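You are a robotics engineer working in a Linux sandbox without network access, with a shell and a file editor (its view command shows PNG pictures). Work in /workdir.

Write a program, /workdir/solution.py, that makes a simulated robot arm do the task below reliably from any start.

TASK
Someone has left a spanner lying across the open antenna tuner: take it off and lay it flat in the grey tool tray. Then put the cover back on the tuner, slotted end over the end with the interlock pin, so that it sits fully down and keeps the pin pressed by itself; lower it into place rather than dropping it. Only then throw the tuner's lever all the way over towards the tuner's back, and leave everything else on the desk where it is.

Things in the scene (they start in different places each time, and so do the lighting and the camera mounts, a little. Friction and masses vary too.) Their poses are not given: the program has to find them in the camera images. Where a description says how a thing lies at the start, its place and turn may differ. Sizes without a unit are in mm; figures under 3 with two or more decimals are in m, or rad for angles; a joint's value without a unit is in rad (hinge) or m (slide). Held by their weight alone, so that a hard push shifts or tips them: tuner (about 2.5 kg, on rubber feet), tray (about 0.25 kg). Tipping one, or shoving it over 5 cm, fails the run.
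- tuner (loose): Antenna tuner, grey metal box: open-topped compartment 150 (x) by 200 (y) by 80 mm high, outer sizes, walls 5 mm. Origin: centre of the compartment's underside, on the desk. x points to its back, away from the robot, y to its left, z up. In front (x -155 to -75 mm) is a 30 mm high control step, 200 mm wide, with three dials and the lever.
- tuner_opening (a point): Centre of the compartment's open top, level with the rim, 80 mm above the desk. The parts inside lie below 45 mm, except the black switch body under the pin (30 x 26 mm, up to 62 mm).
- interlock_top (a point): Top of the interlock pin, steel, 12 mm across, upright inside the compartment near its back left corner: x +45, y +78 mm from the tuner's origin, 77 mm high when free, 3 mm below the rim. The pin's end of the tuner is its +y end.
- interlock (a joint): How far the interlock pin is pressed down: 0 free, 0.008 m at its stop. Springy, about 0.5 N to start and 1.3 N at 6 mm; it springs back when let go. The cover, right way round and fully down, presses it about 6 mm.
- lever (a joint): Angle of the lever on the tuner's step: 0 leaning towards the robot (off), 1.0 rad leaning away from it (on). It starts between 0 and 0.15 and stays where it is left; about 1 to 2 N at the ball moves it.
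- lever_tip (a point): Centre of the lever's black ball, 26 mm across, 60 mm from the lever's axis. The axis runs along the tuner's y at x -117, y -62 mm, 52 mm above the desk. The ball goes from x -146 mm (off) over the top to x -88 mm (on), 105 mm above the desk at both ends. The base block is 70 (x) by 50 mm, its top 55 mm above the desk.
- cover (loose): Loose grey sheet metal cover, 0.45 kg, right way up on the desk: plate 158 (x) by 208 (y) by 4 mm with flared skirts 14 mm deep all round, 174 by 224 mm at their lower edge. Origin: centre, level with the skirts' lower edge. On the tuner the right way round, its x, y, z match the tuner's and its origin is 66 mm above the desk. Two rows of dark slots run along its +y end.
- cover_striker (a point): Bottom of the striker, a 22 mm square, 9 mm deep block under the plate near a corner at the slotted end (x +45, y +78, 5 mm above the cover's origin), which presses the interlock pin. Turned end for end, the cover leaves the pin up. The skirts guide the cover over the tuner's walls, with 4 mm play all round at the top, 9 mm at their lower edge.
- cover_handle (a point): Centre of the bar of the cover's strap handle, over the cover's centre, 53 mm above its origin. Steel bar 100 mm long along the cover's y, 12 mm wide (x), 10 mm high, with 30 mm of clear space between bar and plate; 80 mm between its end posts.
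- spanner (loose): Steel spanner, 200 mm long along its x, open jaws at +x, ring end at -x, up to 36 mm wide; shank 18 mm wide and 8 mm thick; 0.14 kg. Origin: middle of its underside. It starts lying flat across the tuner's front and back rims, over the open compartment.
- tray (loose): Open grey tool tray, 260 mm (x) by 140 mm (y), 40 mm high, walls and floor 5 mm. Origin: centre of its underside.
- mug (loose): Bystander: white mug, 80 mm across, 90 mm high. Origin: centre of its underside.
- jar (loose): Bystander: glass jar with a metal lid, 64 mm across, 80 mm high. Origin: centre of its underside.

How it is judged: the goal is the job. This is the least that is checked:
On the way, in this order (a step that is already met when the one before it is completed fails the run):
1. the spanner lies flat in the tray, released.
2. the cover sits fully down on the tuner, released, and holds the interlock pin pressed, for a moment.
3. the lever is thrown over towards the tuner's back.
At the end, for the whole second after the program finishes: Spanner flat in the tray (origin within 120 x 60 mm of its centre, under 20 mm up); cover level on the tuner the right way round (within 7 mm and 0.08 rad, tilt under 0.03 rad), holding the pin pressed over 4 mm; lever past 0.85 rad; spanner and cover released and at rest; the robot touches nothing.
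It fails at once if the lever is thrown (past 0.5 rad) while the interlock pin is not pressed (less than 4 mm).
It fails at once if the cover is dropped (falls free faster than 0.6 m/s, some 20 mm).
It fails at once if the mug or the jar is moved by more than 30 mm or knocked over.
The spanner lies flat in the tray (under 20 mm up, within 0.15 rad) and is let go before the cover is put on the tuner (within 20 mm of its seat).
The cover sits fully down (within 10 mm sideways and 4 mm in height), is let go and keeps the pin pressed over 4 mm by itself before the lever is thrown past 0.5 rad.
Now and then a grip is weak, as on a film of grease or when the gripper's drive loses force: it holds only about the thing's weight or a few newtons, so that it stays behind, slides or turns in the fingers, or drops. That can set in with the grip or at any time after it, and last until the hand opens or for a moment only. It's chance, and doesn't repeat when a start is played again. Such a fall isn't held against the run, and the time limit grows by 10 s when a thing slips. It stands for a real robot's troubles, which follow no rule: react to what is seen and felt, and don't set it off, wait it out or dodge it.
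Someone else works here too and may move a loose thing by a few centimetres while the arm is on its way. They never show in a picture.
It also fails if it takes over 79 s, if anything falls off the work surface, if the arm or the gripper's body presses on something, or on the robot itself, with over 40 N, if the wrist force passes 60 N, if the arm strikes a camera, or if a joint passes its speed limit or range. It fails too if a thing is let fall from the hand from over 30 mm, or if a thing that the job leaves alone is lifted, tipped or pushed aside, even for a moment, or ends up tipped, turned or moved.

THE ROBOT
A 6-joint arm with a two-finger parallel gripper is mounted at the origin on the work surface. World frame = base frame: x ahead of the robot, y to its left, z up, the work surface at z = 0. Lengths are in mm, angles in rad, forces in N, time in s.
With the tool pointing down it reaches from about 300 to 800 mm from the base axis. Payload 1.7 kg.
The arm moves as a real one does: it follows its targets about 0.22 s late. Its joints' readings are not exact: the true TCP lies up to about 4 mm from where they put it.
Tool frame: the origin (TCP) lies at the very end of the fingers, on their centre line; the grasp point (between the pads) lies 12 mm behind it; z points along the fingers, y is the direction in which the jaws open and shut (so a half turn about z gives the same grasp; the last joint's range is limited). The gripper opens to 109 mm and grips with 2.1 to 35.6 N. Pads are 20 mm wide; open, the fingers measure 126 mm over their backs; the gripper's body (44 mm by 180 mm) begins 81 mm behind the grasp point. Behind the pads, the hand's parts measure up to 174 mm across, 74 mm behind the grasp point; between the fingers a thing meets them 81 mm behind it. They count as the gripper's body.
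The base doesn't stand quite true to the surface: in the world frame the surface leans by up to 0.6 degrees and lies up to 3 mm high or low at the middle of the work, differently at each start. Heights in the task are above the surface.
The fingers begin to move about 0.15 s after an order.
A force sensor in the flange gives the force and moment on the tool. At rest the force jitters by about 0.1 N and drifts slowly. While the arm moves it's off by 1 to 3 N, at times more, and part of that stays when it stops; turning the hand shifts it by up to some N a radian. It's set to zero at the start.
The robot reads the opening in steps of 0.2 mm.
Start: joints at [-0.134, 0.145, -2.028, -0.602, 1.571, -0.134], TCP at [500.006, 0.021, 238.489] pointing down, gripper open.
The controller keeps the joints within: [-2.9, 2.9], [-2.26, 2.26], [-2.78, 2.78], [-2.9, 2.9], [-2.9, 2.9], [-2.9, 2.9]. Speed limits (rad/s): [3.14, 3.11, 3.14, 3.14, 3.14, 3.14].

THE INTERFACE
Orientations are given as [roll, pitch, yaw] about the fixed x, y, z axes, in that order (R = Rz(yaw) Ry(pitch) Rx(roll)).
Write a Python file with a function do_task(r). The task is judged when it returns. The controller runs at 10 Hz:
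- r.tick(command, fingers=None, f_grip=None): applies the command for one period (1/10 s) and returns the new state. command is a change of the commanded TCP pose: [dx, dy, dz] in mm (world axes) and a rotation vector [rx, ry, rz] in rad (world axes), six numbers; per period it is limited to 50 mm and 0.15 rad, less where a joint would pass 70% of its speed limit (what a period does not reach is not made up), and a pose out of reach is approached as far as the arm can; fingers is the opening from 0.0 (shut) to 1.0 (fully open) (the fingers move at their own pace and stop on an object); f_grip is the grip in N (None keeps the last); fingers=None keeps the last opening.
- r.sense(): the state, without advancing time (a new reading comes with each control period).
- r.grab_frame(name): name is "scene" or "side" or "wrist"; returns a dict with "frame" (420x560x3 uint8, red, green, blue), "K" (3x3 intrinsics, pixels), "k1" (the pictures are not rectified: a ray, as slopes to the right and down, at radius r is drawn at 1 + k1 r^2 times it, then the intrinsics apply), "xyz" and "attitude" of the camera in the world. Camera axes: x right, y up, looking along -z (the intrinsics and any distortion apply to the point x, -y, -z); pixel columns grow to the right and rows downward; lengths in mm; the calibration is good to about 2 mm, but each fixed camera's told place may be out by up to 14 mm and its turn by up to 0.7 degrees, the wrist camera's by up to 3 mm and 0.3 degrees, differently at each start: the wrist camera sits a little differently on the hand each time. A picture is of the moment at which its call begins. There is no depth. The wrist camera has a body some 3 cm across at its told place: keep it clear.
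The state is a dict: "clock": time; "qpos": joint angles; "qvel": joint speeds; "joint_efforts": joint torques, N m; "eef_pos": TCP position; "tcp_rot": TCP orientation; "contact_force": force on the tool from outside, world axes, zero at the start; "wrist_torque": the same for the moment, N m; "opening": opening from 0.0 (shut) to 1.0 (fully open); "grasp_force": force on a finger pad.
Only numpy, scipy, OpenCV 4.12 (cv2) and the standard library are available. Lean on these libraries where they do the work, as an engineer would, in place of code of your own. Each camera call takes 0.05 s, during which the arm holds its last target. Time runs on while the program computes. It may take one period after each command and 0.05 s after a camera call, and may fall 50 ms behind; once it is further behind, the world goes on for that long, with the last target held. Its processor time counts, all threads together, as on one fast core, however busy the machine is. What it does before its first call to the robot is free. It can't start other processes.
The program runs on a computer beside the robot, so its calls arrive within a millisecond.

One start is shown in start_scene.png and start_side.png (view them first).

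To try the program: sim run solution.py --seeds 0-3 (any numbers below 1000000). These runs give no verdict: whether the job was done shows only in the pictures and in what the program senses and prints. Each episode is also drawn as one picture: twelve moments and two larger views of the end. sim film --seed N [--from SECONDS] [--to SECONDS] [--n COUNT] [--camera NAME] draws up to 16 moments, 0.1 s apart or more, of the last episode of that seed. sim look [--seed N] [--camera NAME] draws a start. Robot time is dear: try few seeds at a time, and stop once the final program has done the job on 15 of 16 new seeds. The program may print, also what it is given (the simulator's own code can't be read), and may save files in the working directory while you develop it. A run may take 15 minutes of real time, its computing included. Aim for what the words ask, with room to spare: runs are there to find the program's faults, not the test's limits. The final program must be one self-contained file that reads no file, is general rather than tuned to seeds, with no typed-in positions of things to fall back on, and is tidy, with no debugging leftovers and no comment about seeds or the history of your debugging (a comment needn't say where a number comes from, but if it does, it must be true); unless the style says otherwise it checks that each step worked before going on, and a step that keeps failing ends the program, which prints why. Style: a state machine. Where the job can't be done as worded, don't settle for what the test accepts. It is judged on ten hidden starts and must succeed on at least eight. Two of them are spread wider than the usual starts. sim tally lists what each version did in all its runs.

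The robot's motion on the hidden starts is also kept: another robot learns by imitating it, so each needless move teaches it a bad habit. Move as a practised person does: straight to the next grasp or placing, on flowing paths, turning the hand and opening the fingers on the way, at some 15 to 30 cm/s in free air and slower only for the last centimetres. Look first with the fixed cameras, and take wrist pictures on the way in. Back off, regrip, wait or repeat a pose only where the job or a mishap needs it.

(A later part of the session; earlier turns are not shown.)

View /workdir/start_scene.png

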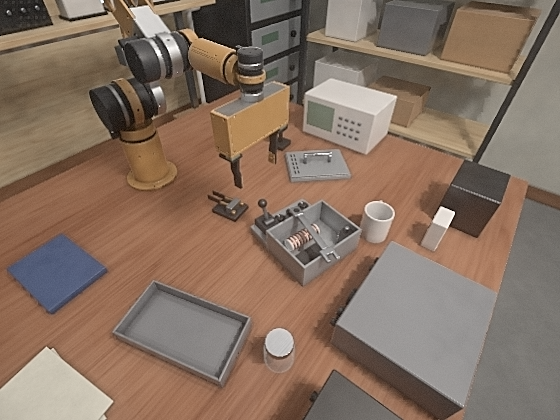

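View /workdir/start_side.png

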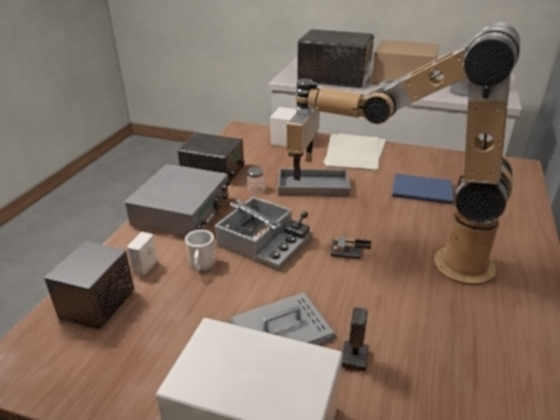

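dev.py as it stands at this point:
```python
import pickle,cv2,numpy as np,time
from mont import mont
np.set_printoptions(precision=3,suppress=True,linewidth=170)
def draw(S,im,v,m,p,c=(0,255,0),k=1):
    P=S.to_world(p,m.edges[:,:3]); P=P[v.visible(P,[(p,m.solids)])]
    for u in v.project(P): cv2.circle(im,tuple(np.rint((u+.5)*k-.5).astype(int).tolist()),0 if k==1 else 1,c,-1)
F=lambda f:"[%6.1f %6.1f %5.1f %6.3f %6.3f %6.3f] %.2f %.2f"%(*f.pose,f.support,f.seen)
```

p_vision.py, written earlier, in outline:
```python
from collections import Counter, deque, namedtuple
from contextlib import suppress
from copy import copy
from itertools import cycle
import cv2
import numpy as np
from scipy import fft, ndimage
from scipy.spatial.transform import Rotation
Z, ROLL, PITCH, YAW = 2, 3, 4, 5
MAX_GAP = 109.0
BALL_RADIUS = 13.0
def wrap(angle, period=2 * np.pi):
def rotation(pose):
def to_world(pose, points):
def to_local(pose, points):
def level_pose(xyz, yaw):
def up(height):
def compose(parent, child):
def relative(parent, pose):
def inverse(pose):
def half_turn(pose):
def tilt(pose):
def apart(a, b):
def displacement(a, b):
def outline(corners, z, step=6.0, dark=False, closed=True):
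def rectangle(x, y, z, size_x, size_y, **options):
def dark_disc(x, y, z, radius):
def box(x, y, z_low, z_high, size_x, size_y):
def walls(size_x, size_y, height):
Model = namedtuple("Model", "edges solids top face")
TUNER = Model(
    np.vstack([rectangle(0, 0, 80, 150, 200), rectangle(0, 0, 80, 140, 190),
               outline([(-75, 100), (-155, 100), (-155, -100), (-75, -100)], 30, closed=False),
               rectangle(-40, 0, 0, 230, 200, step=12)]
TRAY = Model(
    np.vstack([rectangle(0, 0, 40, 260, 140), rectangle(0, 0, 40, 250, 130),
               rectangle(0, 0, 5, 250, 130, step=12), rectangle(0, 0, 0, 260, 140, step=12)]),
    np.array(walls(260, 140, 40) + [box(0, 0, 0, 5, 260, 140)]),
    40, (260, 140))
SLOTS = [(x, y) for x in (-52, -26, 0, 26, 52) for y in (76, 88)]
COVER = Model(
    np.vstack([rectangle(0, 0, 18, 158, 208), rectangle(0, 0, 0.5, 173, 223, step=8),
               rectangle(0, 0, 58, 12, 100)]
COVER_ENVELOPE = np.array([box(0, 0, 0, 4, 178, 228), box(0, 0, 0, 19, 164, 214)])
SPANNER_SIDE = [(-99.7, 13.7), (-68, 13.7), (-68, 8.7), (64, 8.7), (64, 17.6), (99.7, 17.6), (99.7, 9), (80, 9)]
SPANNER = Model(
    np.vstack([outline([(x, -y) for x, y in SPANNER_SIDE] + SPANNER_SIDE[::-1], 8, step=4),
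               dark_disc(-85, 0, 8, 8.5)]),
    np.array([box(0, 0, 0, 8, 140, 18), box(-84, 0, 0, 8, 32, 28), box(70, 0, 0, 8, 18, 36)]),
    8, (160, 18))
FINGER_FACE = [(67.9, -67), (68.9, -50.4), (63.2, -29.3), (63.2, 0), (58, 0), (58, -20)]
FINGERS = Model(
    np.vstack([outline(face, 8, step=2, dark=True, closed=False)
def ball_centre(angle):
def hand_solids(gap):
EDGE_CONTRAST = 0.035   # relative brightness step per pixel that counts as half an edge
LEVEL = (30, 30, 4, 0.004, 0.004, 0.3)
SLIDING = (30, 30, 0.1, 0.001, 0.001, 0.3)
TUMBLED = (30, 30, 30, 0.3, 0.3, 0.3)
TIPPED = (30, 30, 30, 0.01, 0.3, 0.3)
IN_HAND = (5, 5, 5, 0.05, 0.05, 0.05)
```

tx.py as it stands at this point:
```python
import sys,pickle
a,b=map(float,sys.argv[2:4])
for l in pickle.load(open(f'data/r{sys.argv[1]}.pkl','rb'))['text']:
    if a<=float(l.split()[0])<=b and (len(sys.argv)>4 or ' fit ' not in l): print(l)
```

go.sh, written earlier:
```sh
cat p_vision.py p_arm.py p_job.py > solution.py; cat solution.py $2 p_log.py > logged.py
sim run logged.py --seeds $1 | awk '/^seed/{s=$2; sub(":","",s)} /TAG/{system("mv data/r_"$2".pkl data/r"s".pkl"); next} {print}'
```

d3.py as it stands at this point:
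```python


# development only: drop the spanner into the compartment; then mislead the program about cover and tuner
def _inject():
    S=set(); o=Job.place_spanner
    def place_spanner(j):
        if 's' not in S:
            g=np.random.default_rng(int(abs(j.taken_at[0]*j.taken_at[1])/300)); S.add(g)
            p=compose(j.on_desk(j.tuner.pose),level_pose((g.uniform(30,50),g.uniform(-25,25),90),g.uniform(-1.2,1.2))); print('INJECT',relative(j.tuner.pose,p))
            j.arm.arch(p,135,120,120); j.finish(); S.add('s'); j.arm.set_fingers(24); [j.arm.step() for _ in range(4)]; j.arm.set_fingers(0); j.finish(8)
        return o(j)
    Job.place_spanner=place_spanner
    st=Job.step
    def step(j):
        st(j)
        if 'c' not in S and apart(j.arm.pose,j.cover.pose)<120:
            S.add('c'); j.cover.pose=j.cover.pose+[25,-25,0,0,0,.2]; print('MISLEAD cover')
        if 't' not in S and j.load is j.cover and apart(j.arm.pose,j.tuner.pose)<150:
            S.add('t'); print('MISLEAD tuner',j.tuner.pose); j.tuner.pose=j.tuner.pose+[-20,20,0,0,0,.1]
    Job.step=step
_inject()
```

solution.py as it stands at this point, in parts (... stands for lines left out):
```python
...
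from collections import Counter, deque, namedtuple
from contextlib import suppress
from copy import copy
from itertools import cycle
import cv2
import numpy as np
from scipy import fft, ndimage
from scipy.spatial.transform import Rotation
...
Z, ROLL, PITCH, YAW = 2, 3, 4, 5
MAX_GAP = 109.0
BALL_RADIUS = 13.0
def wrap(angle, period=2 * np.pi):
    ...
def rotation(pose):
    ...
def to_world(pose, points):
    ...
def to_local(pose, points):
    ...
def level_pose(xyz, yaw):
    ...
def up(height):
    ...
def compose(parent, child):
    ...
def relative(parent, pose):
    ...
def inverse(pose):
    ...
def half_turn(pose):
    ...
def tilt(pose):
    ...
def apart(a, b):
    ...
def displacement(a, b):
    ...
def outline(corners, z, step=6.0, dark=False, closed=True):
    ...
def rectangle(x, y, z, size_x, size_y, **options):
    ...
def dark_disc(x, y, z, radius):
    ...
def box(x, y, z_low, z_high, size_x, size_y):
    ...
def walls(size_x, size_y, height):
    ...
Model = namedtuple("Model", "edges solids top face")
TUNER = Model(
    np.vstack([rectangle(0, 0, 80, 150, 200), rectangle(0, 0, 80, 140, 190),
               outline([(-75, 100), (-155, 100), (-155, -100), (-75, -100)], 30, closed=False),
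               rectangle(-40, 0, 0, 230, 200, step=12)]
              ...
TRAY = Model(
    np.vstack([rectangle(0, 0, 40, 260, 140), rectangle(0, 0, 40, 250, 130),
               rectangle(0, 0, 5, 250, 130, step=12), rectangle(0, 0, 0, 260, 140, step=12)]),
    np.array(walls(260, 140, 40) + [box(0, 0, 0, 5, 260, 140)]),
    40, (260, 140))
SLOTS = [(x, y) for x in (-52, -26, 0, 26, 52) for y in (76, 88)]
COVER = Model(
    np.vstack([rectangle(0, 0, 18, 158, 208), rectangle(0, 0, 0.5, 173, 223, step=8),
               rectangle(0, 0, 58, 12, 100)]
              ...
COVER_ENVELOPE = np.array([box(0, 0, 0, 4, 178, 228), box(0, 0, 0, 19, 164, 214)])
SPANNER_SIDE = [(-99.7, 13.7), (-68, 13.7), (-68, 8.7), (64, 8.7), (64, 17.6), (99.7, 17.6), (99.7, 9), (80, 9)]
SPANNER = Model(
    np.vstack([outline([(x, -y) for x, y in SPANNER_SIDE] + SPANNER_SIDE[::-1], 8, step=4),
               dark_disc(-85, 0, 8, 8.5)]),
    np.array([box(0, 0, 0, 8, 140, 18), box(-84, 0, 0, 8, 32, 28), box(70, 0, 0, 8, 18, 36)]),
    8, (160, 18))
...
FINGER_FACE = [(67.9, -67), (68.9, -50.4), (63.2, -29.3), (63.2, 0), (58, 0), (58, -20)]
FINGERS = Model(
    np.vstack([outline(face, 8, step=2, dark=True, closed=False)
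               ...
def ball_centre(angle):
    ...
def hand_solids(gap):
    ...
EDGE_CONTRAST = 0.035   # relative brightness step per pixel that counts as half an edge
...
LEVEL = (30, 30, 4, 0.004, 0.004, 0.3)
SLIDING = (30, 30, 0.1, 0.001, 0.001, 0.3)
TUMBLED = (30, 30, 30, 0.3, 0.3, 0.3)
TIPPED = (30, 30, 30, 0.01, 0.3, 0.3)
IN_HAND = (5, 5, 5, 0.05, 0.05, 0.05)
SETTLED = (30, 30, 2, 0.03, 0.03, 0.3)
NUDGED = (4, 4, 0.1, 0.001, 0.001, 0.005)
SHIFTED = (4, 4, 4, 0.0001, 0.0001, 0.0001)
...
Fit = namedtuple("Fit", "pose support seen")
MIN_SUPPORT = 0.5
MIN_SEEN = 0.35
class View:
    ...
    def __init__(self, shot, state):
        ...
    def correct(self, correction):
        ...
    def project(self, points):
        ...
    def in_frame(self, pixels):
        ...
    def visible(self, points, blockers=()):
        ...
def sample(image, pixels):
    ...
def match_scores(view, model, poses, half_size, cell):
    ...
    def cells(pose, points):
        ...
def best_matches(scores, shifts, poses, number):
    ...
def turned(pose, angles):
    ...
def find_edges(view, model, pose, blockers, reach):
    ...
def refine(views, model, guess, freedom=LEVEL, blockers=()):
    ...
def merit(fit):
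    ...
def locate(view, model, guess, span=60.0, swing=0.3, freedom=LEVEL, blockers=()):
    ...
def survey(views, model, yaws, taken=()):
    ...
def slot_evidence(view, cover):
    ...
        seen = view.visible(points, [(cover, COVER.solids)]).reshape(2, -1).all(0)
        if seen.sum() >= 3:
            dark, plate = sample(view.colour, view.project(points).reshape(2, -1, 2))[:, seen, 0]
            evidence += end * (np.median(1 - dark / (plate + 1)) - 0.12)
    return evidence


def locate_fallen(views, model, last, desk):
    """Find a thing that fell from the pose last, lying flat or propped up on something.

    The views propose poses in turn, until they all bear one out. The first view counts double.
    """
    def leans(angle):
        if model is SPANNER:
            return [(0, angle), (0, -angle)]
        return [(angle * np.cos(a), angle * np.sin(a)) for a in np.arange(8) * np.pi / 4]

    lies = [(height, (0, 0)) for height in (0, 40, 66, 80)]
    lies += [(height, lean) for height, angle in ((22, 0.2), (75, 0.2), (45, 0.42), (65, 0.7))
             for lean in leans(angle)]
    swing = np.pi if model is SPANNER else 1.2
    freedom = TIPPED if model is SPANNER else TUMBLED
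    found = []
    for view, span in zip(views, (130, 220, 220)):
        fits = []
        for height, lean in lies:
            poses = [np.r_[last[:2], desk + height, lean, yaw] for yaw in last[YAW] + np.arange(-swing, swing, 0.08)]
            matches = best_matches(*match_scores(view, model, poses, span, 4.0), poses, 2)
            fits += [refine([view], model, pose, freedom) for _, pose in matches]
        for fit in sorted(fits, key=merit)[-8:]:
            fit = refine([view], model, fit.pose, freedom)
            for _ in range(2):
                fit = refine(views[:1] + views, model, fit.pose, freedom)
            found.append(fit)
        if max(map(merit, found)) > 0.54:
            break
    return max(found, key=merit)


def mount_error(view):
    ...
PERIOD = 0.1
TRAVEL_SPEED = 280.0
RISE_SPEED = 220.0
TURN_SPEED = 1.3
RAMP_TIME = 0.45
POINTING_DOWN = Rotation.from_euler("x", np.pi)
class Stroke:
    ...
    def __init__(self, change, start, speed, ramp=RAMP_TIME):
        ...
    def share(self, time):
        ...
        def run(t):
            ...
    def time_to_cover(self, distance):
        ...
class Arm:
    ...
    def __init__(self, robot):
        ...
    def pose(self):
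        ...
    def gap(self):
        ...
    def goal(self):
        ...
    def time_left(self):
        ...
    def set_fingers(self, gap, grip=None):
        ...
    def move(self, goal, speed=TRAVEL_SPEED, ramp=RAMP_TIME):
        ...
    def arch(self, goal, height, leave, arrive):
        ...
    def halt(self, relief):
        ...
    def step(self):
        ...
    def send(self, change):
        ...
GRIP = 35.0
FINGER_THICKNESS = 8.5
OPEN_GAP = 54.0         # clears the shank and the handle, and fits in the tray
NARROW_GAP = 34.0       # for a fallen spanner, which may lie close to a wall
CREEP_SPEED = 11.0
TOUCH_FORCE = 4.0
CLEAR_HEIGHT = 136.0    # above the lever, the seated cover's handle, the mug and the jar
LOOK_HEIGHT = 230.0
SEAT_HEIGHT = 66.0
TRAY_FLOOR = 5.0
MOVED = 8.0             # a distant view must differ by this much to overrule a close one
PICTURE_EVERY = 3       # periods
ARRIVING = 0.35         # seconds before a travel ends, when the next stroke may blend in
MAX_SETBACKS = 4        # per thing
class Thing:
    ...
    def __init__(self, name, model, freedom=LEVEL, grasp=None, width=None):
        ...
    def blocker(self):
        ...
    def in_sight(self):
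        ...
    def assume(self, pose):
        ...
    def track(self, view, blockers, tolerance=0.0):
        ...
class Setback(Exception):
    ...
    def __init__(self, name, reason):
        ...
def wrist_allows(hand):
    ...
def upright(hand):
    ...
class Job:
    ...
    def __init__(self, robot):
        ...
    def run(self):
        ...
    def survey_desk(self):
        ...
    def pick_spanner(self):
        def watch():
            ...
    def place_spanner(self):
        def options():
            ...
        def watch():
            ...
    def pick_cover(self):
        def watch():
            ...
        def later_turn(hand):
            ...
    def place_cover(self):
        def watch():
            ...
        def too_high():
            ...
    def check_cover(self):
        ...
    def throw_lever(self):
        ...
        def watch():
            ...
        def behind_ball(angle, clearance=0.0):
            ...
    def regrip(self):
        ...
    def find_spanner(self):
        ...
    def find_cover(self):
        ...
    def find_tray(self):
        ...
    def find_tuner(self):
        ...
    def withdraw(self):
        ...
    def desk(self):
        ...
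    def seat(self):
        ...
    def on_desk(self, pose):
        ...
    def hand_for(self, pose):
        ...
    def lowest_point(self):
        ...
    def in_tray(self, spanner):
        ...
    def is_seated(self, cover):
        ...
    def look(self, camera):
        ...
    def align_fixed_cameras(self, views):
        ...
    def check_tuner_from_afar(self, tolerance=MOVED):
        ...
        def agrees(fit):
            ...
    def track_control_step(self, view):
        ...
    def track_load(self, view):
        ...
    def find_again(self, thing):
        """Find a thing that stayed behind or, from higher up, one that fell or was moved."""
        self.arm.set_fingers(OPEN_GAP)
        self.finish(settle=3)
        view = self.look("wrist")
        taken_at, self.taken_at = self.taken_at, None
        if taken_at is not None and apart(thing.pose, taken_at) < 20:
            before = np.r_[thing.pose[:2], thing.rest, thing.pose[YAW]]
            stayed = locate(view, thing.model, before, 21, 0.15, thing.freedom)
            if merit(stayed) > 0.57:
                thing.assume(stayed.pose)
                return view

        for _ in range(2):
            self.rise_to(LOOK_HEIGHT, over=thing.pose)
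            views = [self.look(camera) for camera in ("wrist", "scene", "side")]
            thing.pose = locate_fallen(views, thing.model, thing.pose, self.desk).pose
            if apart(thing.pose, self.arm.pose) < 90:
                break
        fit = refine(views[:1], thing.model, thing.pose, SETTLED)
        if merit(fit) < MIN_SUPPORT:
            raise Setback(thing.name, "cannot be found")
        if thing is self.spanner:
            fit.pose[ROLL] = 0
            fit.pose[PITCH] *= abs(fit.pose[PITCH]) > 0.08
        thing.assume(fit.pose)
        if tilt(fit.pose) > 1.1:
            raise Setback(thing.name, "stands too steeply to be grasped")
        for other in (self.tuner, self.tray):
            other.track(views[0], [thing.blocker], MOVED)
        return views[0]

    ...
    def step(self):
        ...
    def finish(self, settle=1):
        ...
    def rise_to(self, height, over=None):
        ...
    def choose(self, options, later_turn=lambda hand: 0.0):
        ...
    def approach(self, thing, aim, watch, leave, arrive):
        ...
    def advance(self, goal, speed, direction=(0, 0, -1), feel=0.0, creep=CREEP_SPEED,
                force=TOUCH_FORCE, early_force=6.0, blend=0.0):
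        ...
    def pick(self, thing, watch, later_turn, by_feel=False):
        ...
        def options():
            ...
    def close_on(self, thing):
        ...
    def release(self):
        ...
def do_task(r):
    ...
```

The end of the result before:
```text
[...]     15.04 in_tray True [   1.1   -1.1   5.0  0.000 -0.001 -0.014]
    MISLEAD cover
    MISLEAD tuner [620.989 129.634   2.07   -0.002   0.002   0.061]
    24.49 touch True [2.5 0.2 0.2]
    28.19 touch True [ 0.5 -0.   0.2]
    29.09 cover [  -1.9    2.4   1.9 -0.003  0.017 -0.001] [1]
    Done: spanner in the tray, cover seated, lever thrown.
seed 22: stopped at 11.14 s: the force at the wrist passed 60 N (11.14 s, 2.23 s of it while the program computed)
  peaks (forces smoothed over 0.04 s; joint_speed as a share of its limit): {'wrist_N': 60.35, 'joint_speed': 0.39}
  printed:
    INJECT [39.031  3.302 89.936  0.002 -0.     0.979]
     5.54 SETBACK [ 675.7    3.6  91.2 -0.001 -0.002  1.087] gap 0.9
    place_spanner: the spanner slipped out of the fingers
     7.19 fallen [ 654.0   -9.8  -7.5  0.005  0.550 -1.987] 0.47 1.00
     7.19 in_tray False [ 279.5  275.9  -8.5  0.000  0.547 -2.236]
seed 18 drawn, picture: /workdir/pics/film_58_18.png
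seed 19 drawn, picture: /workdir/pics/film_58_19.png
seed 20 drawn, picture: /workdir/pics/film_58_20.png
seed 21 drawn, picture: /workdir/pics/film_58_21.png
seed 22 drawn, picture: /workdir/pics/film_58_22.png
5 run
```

```bash
cd /workdir; cat > t5.py <<'E'
from dev import *
import p_vision as S
from p_vision import *
ims=[]
for sd,t in((19,7.06),(20,6.69)):
    L=pickle.load(open(f'data/r{sd}.pkl','rb'))
    fr=[x for x in L['frames'] if abs(x[2]['clock']-t)<.13]
    for n,f,s in fr[:2]:
        im=f['frame'][:,:,::-1]; im=im[50:330,120:400] if n=='wrist' else im[170:310,210:350]
        ims.append(cv2.resize(im,(800,800),interpolation=cv2.INTER_CUBIC))
cv2.imwrite('pics/a.png',mont(ims,2))
E
python3 t5.py; python3 tx.py 19 7 7.1 all | head -64; python3 tx.py 21 0 15 | grep -E "held|tray|spanner"; python3 tx.py 18 20.5 22.5 all | grep -v "fit 1 cover"; python3 tx.py 20 6.8 16 | grep -E "held|spanner"
```

View /workdir/pics/a.png

```text
 7.06       fit 1 spanner [ 561.4 -138.7  15.2  0.000  0.042 -3.344] 0.32 1.00
 7.06       fit 1 spanner [ 525.9 -134.1 -22.0  0.000  0.209 -0.231] 0.30 1.00
 7.06       fit 1 spanner [ 562.5 -135.4  35.9 -0.000 -0.077 -3.368] 0.31 1.00
 7.06       fit 1 spanner [ 530.7 -132.2   2.0  0.000  0.392 -0.252] 0.29 1.00
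 7.06       fit 1 spanner [ 564.8 -132.7  54.7 -0.000 -0.289 -3.408] 0.34 1.00
 7.06       fit 1 spanner [ 531.5 -132.0   5.3  0.000  0.364 -0.249] 0.28 1.00
 7.06       fit 1 spanner [ 564.7 -132.6  54.8 -0.000 -0.281 -3.408] 0.35 1.00
 7.06       fit 1 spanner [ 558.6 -132.1  47.0  0.000  0.204 -0.208] 0.28 1.00
 7.06       fit 1 spanner [ 545.9 -134.3  22.4  0.000  0.188 -3.307] 0.28 1.00
 7.06       fit 1 spanner [ 559.4 -137.1  19.7  0.000  0.141 -3.332] 0.29 1.00
 7.06       fit 1 spanner [ 554.5 -135.5   7.1  0.000 -0.443 -3.433] 0.33 1.00
 7.06       fit 1 spanner [ 539.2 -133.5  15.8 -0.000 -0.306 -3.339] 0.24 1.00
 7.06       fit 1 spanner [ 564.8 -134.0  43.9  0.000 -0.007 -3.367] 0.31 1.00
 7.06       fit 1 spanner [ 545.0 -128.1  57.9  0.000  0.313 -0.215] 0.22 1.00
 7.06       fit 1 spanner [ 567.5 -129.2  66.2  0.000 -0.115 -3.337] 0.25 1.00
 7.06       fit 1 spanner [ 546.9 -128.0  51.1 -0.000 -0.584 -3.424] 0.20 1.00
 7.06       fit 1 spanner [ 571.2 -137.3  27.4 -0.000  0.380 -3.396] 0.31 1.00
 7.06       fit 1 spanner [ 537.4 -131.7  -8.3 -0.001  0.254 -3.369] 0.40 1.00
 7.06       fit 1 spanner [ 560.6 -137.0  25.3 -0.000 -0.323 -3.331] 0.31 1.00
 7.06       fit 1 spanner [ 576.3 -137.4  32.7  0.000 -0.359 -0.230] 0.33 1.00
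 7.06       fit 1 spanner [ 587.4 -137.7  47.7  0.000  0.595 -3.462] 0.19 1.00
 7.06       fit 1 spanner [ 568.1 -133.9  39.1 -0.000  0.710 -3.413] 0.17 1.00
 7.06       fit 1 spanner [ 573.0 -133.2  52.4  0.000 -0.673 -0.377] 0.13 1.00
 7.06       fit 1 spanner [ 580.8 -135.7  63.5 -0.000 -0.732 -3.173] 0.18 1.00
 7.06       fit 1 spanner [ 556.2 -137.0 -11.6 -0.001  0.180 -3.382] 0.50 1.00
 7.06       fit 4 spanner [ 557.3 -137.0  -8.6 -0.001  0.195 -3.379] 0.33 1.00
 7.06       fit 4 spanner [ 557.6 -136.8  -7.3 -0.002  0.199 -3.378] 0.32 1.00
 7.06       fit 1 spanner [ 562.5 -134.5  35.6  0.000 -0.097 -3.384] 0.35 1.00
 7.06       fit 4 spanner [ 561.7 -134.4  32.2  0.001 -0.145 -3.389] 0.32 1.00
 7.06       fit 4 spanner [ 561.7 -134.5  32.6  0.001 -0.159 -3.391] 0.33 1.00
 7.06       fit 1 spanner [ 562.8 -138.2  19.3  0.000  0.069 -3.341] 0.31 1.00
 7.06       fit 4 spanner [ 565.4 -135.1  26.3 -0.000  0.099 -3.368] 0.28 1.00
 7.06       fit 4 spanner [ 565.6 -133.8  25.5 -0.001  0.099 -3.391] 0.33 1.00
 7.06       fit 1 spanner [ 568.0 -137.4  14.2  0.000 -0.235 -0.241] 0.36 1.00
 7.06       fit 4 spanner [ 564.7 -135.9  12.6  0.001 -0.274 -0.211] 0.33 1.00
 7.06       fit 4 spanner [ 564.1 -135.9  10.9  0.002 -0.268 -0.209] 0.32 1.00
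 7.06       fit 1 spanner [ 542.2 -133.2  -8.4  0.000 -0.054 -3.414] 0.39 1.00
 7.06       fit 4 spanner [ 538.9 -133.0 -14.1  0.001 -0.045 -3.415] 0.32 1.00
 7.06       fit 4 spanner [ 537.2 -132.7 -14.9  0.002 -0.017 -3.413] 0.34 1.00
 7.06       fit 1 spanner [ 565.5 -132.9  54.3 -0.000 -0.332 -3.415] 0.36 1.00
 7.06       fit 4 spanner [ 566.1 -133.7  49.1  0.000 -0.410 -3.428] 0.28 1.00
 7.06       fit 4 spanner [ 564.2 -133.9  43.5  0.000 -0.345 -3.418] 0.28 1.00
 7.06       fit 1 spanner [ 565.5 -132.9  54.3  0.000 -0.332 -3.415] 0.36 1.00
 7.06       fit 4 spanner [ 565.9 -133.5  49.9  0.000 -0.405 -3.426] 0.29 1.00
 7.06       fit 4 spanner [ 564.2 -133.9  43.8 -0.000 -0.347 -3.418] 0.29 1.00
 7.06       fit 1 spanner [ 528.5 -131.2 -20.7 -0.001  0.276 -3.367] 0.42 1.00
 7.06       fit 4 spanner [ 532.8 -130.9 -11.3 -0.002  0.291 -3.362] 0.29 1.00
 7.06       fit 4 spanner [ 534.0 -129.3   1.0 -0.003  0.390 -3.341] 0.29 1.00
 7.06       fit 1 spanner [ 526.6 -113.7  -6.9 -0.000  0.108 -0.221] 0.53 1.00
 7.06       fit 1 spanner [ 534.1 -122.0  16.6 -0.000 -0.197 -3.346] 0.47 1.00
 7.06       fit 1 spanner [ 543.5 -127.0  22.8 -0.000  0.020 -0.245] 0.50 1.00
 7.06       fit 1 spanner [ 551.8 -136.9  51.0 -0.000 -0.128 -3.367] 0.49 1.00
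 7.06       fit 1 spanner [ 452.2 -272.9  56.6  0.000  0.094 -3.060] 0.59 1.00
 7.06       fit 1 spanner [ 556.5 -137.3  46.5 -0.001 -0.027 -0.247] 0.51 1.00
 7.06       fit 1 spanner [ 564.0 -144.7  66.0 -0.000 -0.114 -0.266] 0.49 1.00
 7.06       fit 1 spanner [ 592.1 -156.4  80.8  0.000 -0.343 -3.303] 0.46 1.00
 7.06       fit 1 spanner [ 541.3 -125.9  23.8 -0.000  0.063 -3.418] 0.53 1.00
 7.06       fit 1 spanner [ 532.7 -119.0   5.6 -0.000  0.085 -0.226] 0.48 1.00
 7.06       fit 1 spanner [ 524.0 -117.9  10.4 -0.000 -0.080 -0.281] 0.47 1.00
 7.06       fit 1 spanner [ 566.4 -134.7  30.8  0.000 -0.264 -3.330] 0.47 1.00
 7.06       fit 1 spanner [ 571.1 -144.8  60.0  0.000  0.150 -3.446] 0.55 1.00
 7.06       fit 1 spanner [ 470.1 -273.6  64.7  0.000  0.136 -3.075] 0.55 1.00
 7.06       fit 1 spanner [ 563.1 -142.5  58.0 -0.001 -0.057 -0.256] 0.50 1.00
 7.06       fit 1 spanner [ 599.1 -152.5  61.9 -0.000 -0.046 -0.282] 0.48 1.00
 0.97 track spanner [ 619.4  140.6  81.4 -0.000 -0.000  0.126] 0
 1.32 track spanner [ 620.1  140.1  81.5 -0.000 -0.000  0.127] 0
 1.77 track spanner [ 621.5  138.8  81.8 -0.000 -0.000  0.127] 0
 7.77 track tray [ 357.3 -250.1   1.4  0.000  0.000  0.349] 2
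 8.74 track spanner [ 668.1  144.0  80.6 -0.000 -0.000 -1.119] 0
 9.19 track spanner [ 668.2  143.8  82.0 -0.000 -0.000 -1.119] 0
11.04 held [   0.2    0.0   1.7 -0.001  0.002  0.000]
11.04 track tray [ 357.3 -250.1   1.4  0.000  0.000  0.349] 2
11.39 held [  -0.2   -0.4   1.7 -0.000  0.102  0.013]
11.39 track tray [ 357.3 -250.1   1.4  0.000  0.000  0.349] 2
11.74 held [  -0.2   -0.4   1.7 -0.000  0.102  0.013]
11.74 track tray [ 357.3 -250.1   1.4  0.000  0.000  0.349] 2
12.09 held [  -0.2   -0.4   1.7 -0.000  0.102  0.013]
12.09 track tray [ 357.3 -250.1   1.4  0.000  0.000  0.349] 2
12.44 held [  -0.2   -0.4   1.7 -0.000  0.102  0.013]
12.44 track tray [ 357.3 -250.1   1.4  0.000  0.000  0.349] 2
12.79 held [  -0.2   -0.4   1.7 -0.000  0.102  0.013]
12.79 track tray [ 354.1 -247.8  -4.1 -0.000  0.001  0.350] 0
13.14 held [  -0.2   -0.4   1.7 -0.000  0.102  0.013]
13.14 track tray [ 354.1 -247.8  -4.1 -0.000  0.001  0.350] 0
13.49 held [  -0.2   -0.4   1.7 -0.000  0.102  0.013]
13.49 track tray [ 354.9 -243.6  -3.5 -0.000  0.001  0.350] 0
20.71       fit 1 tuner [ 575.0  -20.4   1.4  0.001 -0.003 -0.240] 0.76 0.83
20.71       fit 1 tuner [ 575.1  -20.4   1.4  0.001 -0.003 -0.240] 0.75 0.83
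20.71 afar [ 575.5  -22.7   1.4  0.001 -0.003 -0.241]
21.06 held [  -0.8   -0.1 -42.0 -0.016  0.008  1.569]
21.41       fit 1 tuner [ 575.1  -20.0   1.4  0.001 -0.003 -0.239] 0.74 0.79
21.41       fit 1 tuner [ 575.2  -20.1   1.4  0.001 -0.003 -0.239] 0.73 0.80
21.41 afar [ 575.5  -22.7   1.4  0.001 -0.003 -0.241]
21.76 held [  -0.8   -0.3 -41.7 -0.028 -0.003  1.571]
22.11 held [  -0.9   -0.0 -41.3 -0.025 -0.002  1.570]
22.11       fit 1 tuner [ 574.1  -19.7   1.4  0.001 -0.003 -0.235] 0.75 0.46
22.11       fit 1 tuner [ 513.9   31.2   1.4  0.001 -0.003 -0.154] 0.35 0.28
22.11       fit 1 tuner [ 615.8  -63.5   1.4  0.001 -0.003 -0.237] 0.29 0.44
22.11       fit 1 tuner [ 572.3  -52.7   1.4  0.001 -0.003 -0.187] 0.40 0.62
22.11       fit 2 tuner [ 552.2  -14.4   1.4  0.001 -0.003 -0.157] 0.23 0.55
22.11       fit 2 tuner [ 575.7  -20.6   1.4  0.002 -0.003 -0.234] 0.47 0.56
22.11       fit 2 tuner [ 570.0  -45.4   1.4  0.001 -0.003 -0.186] 0.33 0.56
22.11 afar [ 555.5   -2.7   1.4  0.001 -0.003 -0.141]
 7.67 track spanner [ 648.3  -63.7  68.2 -0.000 -0.325  0.310] 0
 8.03 track spanner [ 648.0  -64.4  68.2 -0.000 -0.325  0.313] 0
 8.38 track spanner [ 647.8  -64.3  68.2 -0.000 -0.325  0.312] 0
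12.43 held [  -0.7    0.0   5.2  0.001  0.002  0.000]
12.78 held [  -1.2    0.4   5.6  0.005  0.102  0.014]
13.12 held [  -1.2    0.4   5.6  0.005  0.102  0.014]
13.47 held [  -1.2    0.4   5.6  0.005  0.102  0.014]
13.82 held [  -1.2    0.4   5.6  0.005  0.102  0.014]
14.18 held [  -1.2    0.4   5.6  0.005  0.102  0.014]
14.43 held [  -1.2    0.4   5.6  0.005  0.102  0.014]
Exception ignored on flushing sys.stdout:
BrokenPipeError: [Errno 32] Broken pipe
```

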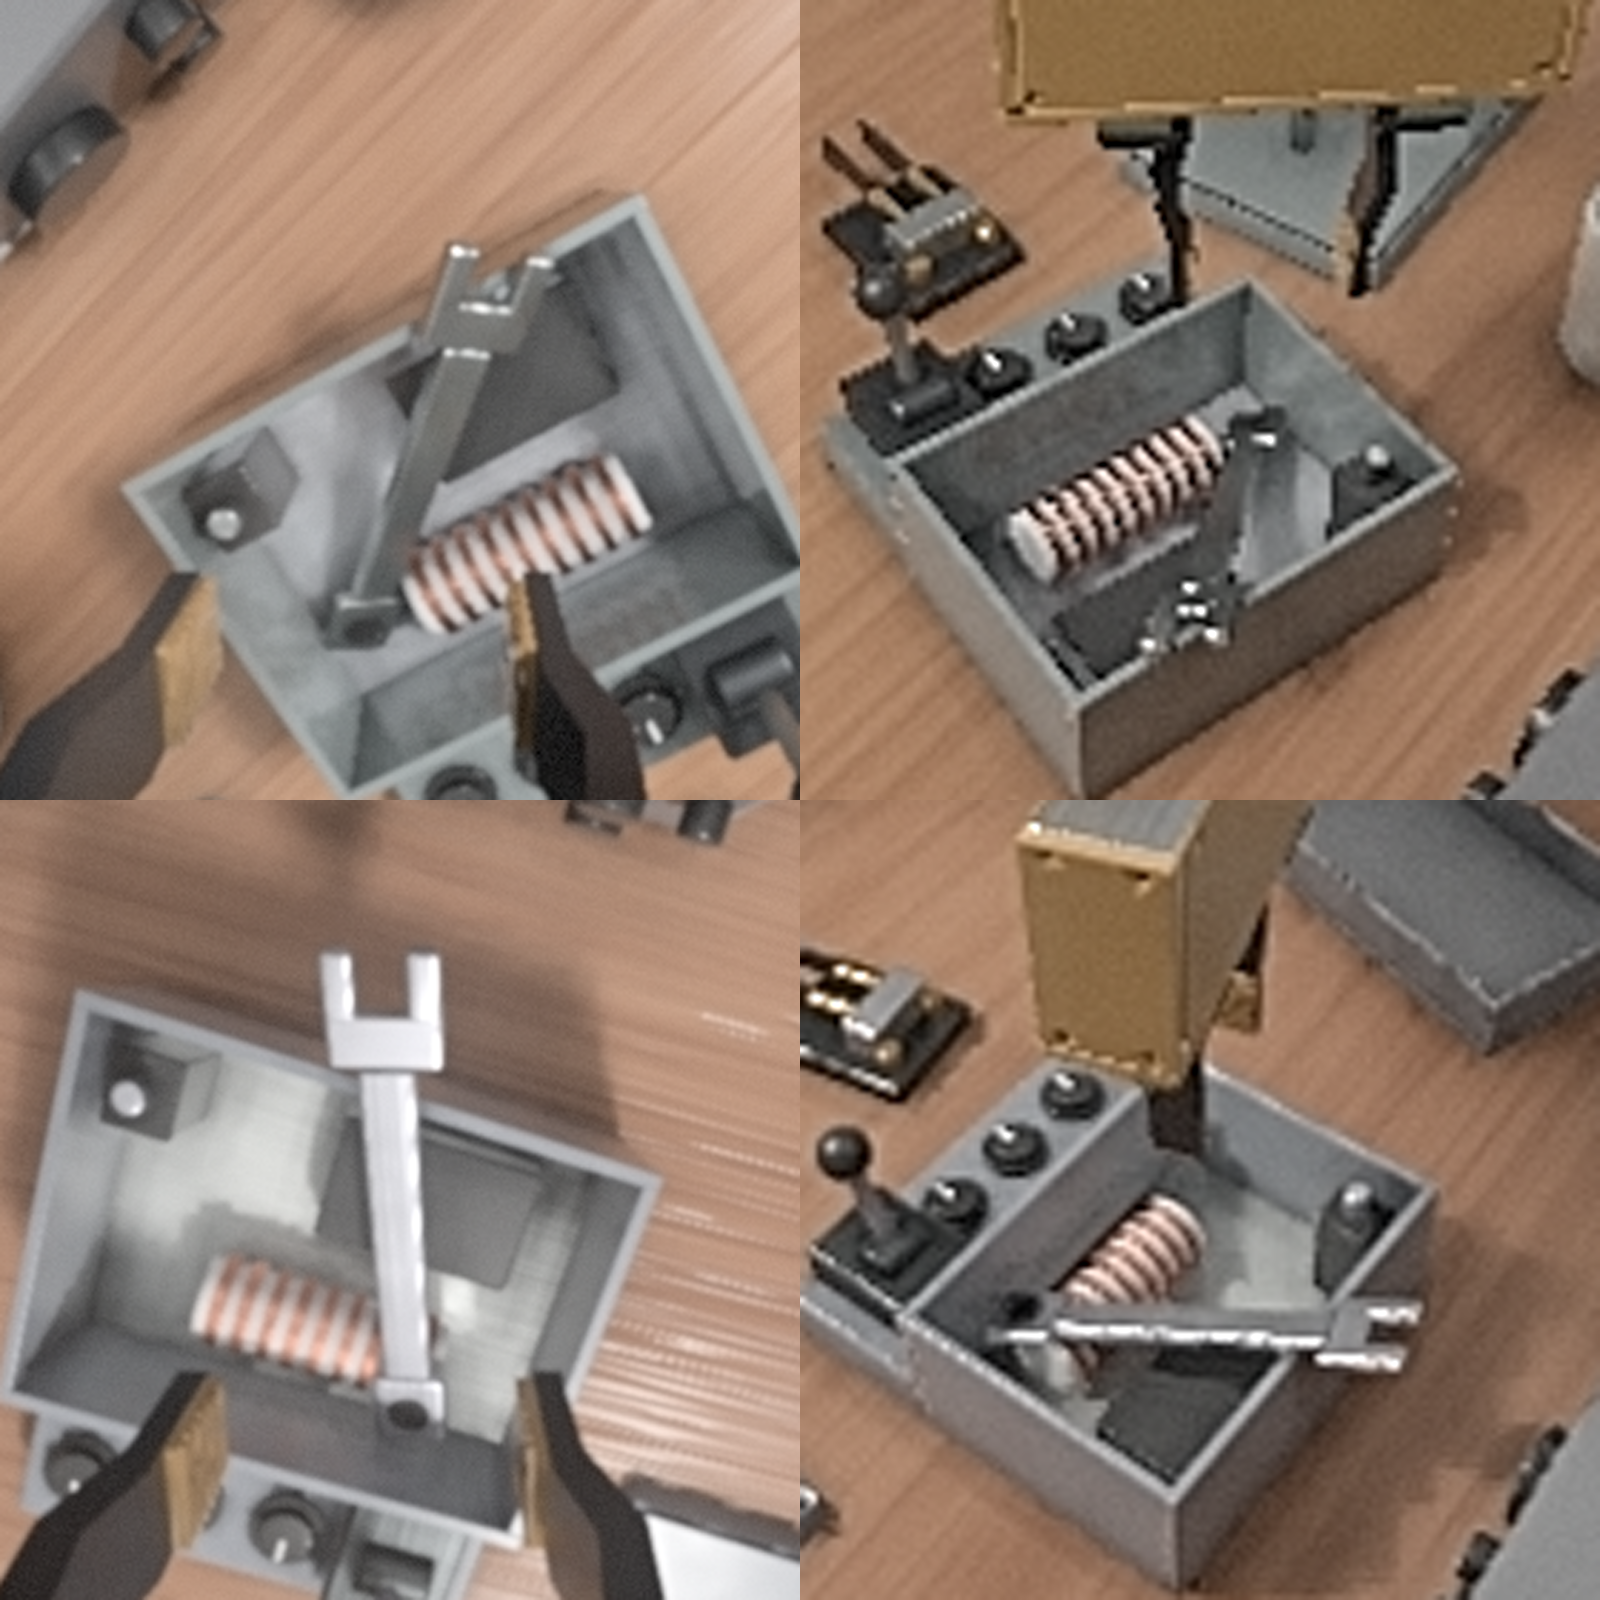

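```bash
cd /workdir; cat d3.py > d4.py; cat >> d4.py <<'E'
def _stop():
    o=Job.find_spanner
    def find_spanner(j):
        def lf(views,*a,**k):
            _LOG.append(dict(views=[v.__dict__ for v in views],last=j.spanner.pose,tuner=j.tuner.pose,tray=j.tray.pose)); raise KeyboardInterrupt
        globals()['locate_fallen']=lf
        try: return o(j)
        except KeyboardInterrupt: return None
    Job.find_spanner=find_spanner
_stop()
E
sed -i 's/g.uniform(30,50)/g.uniform(38,50)*g.choice([1,1,-1])/; s/g.uniform(-1.2,1.2)/g.uniform(-.75,.9)/' d4.py
bash go.sh 19,22,24,25,26,27,28 d4.py | grep -E "^seed.*ran|INJECT|stopped|rror"
cat > t6.py <<'E'
from dev import *
import p_vision as S,sys
from p_vision import *
ims=[]
for sd in (19,22,24,25,26,27,28):
    d=pickle.load(open(f'data/r{sd}.pkl','rb'))['text'][-1]
    if not isinstance(d,dict): continue
    V=[]
    for x in d['views']: v=View.__new__(View); v.__dict__=x; V.append(v)
    B=[(d['tuner'],TUNER),(d['tray'],TRAY)]; t=time.process_time()
    f=locate_fallen(V,SPANNER,d['last'],d['tuner'][2],*([B] if len(sys.argv)>1 else [])); g=refine(V[:1],SPANNER,f.pose,SETTLED)
    print(sd,F(f),F(g),'%.1f'%(time.process_time()-t))
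    im=cv2.resize(cv2.cvtColor(V[0].colour[...,0].astype(np.uint8),8),None,fx=2,fy=2); draw(S,im,V[0],SPANNER,g.pose,k=2); ims.append(im[120:640,280:760])
cv2.imwrite('pics/a.png',mont(ims,4))
E
python3 t6.py
```

View /workdir/pics/a.png

```text
seed 19: ran (8.78 s, 0.48 s of it while the program computed)
    INJECT [ 48.338 -10.536  89.832  -0.002   0.003  -0.679]
seed 22: ran (8.67 s, 0.47 s of it while the program computed)
    INJECT [43.48  20.278 89.953  0.001  0.002 -0.33 ]
seed 24: ran (8.57 s, 0.47 s of it while the program computed)
    INJECT [40.938  8.232 89.826  0.001  0.004  0.379]
seed 25: ran (8.97 s, 0.47 s of it while the program computed)
    INJECT [-40.871 -15.491  89.993  -0.     -0.      0.88 ]
seed 26: ran (8.42 s, 0.42 s of it while the program computed)
    INJECT [-49.387 -21.705  89.967   0.     -0.001  -0.224]
seed 27: ran (12.03 s, 0.43 s of it while the program computed)
    INJECT [-39.048  16.915  90.038  -0.      0.001   0.26 ]
    INJECT [-39.048  16.915  90.038  -0.      0.001   0.26 ]
    INJECT [-43.967  10.231  90.047  -0.001   0.001  -0.534]
seed 28: ran (8.51 s, 0.41 s of it while the program computed)
    INJECT [42.042  6.419 89.888 -0.     0.003 -0.243]
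19 [ 682.8  -35.4  10.3 -0.004  0.715 -1.905] 0.51 0.94 [ 682.6  -36.2  10.5 -0.005  0.707 -1.904] 0.43 0.88 2.3
22 [ 650.4   25.6  50.2  0.007 -0.402 -0.489] 0.49 1.00 [ 650.5   25.4  50.0  0.011 -0.408 -0.488] 0.53 1.00 2.1
24 [ 654.1  -39.1  61.6 -0.006 -0.298  0.416] 0.50 1.00 [ 653.9  -39.3  60.7 -0.017 -0.293  0.417] 0.68 1.00 2.1
25 [ 586.8 -146.2  47.6 -0.004  0.439  1.022] 0.55 0.95 [ 586.8 -146.2  47.2 -0.005  0.437  1.023] 0.72 0.90 0.6
26 [ 541.5   19.0  62.1 -0.004  0.346 -0.122] 0.59 1.00 [ 541.5   19.0  61.5 -0.005  0.350 -0.122] 0.66 1.00 0.6
27 [ 552.3  -81.9  59.5 -0.006  0.250 -0.941] 0.74 0.96 [ 552.2  -82.0  59.9 -0.011  0.249 -0.941] 0.87 0.91 0.6
28 [ 659.8  -22.2  74.2  0.003 -0.347 -0.524] 0.54 1.00 [ 659.7  -22.2  74.1  0.007 -0.345 -0.525] 0.55 1.00 0.6
```

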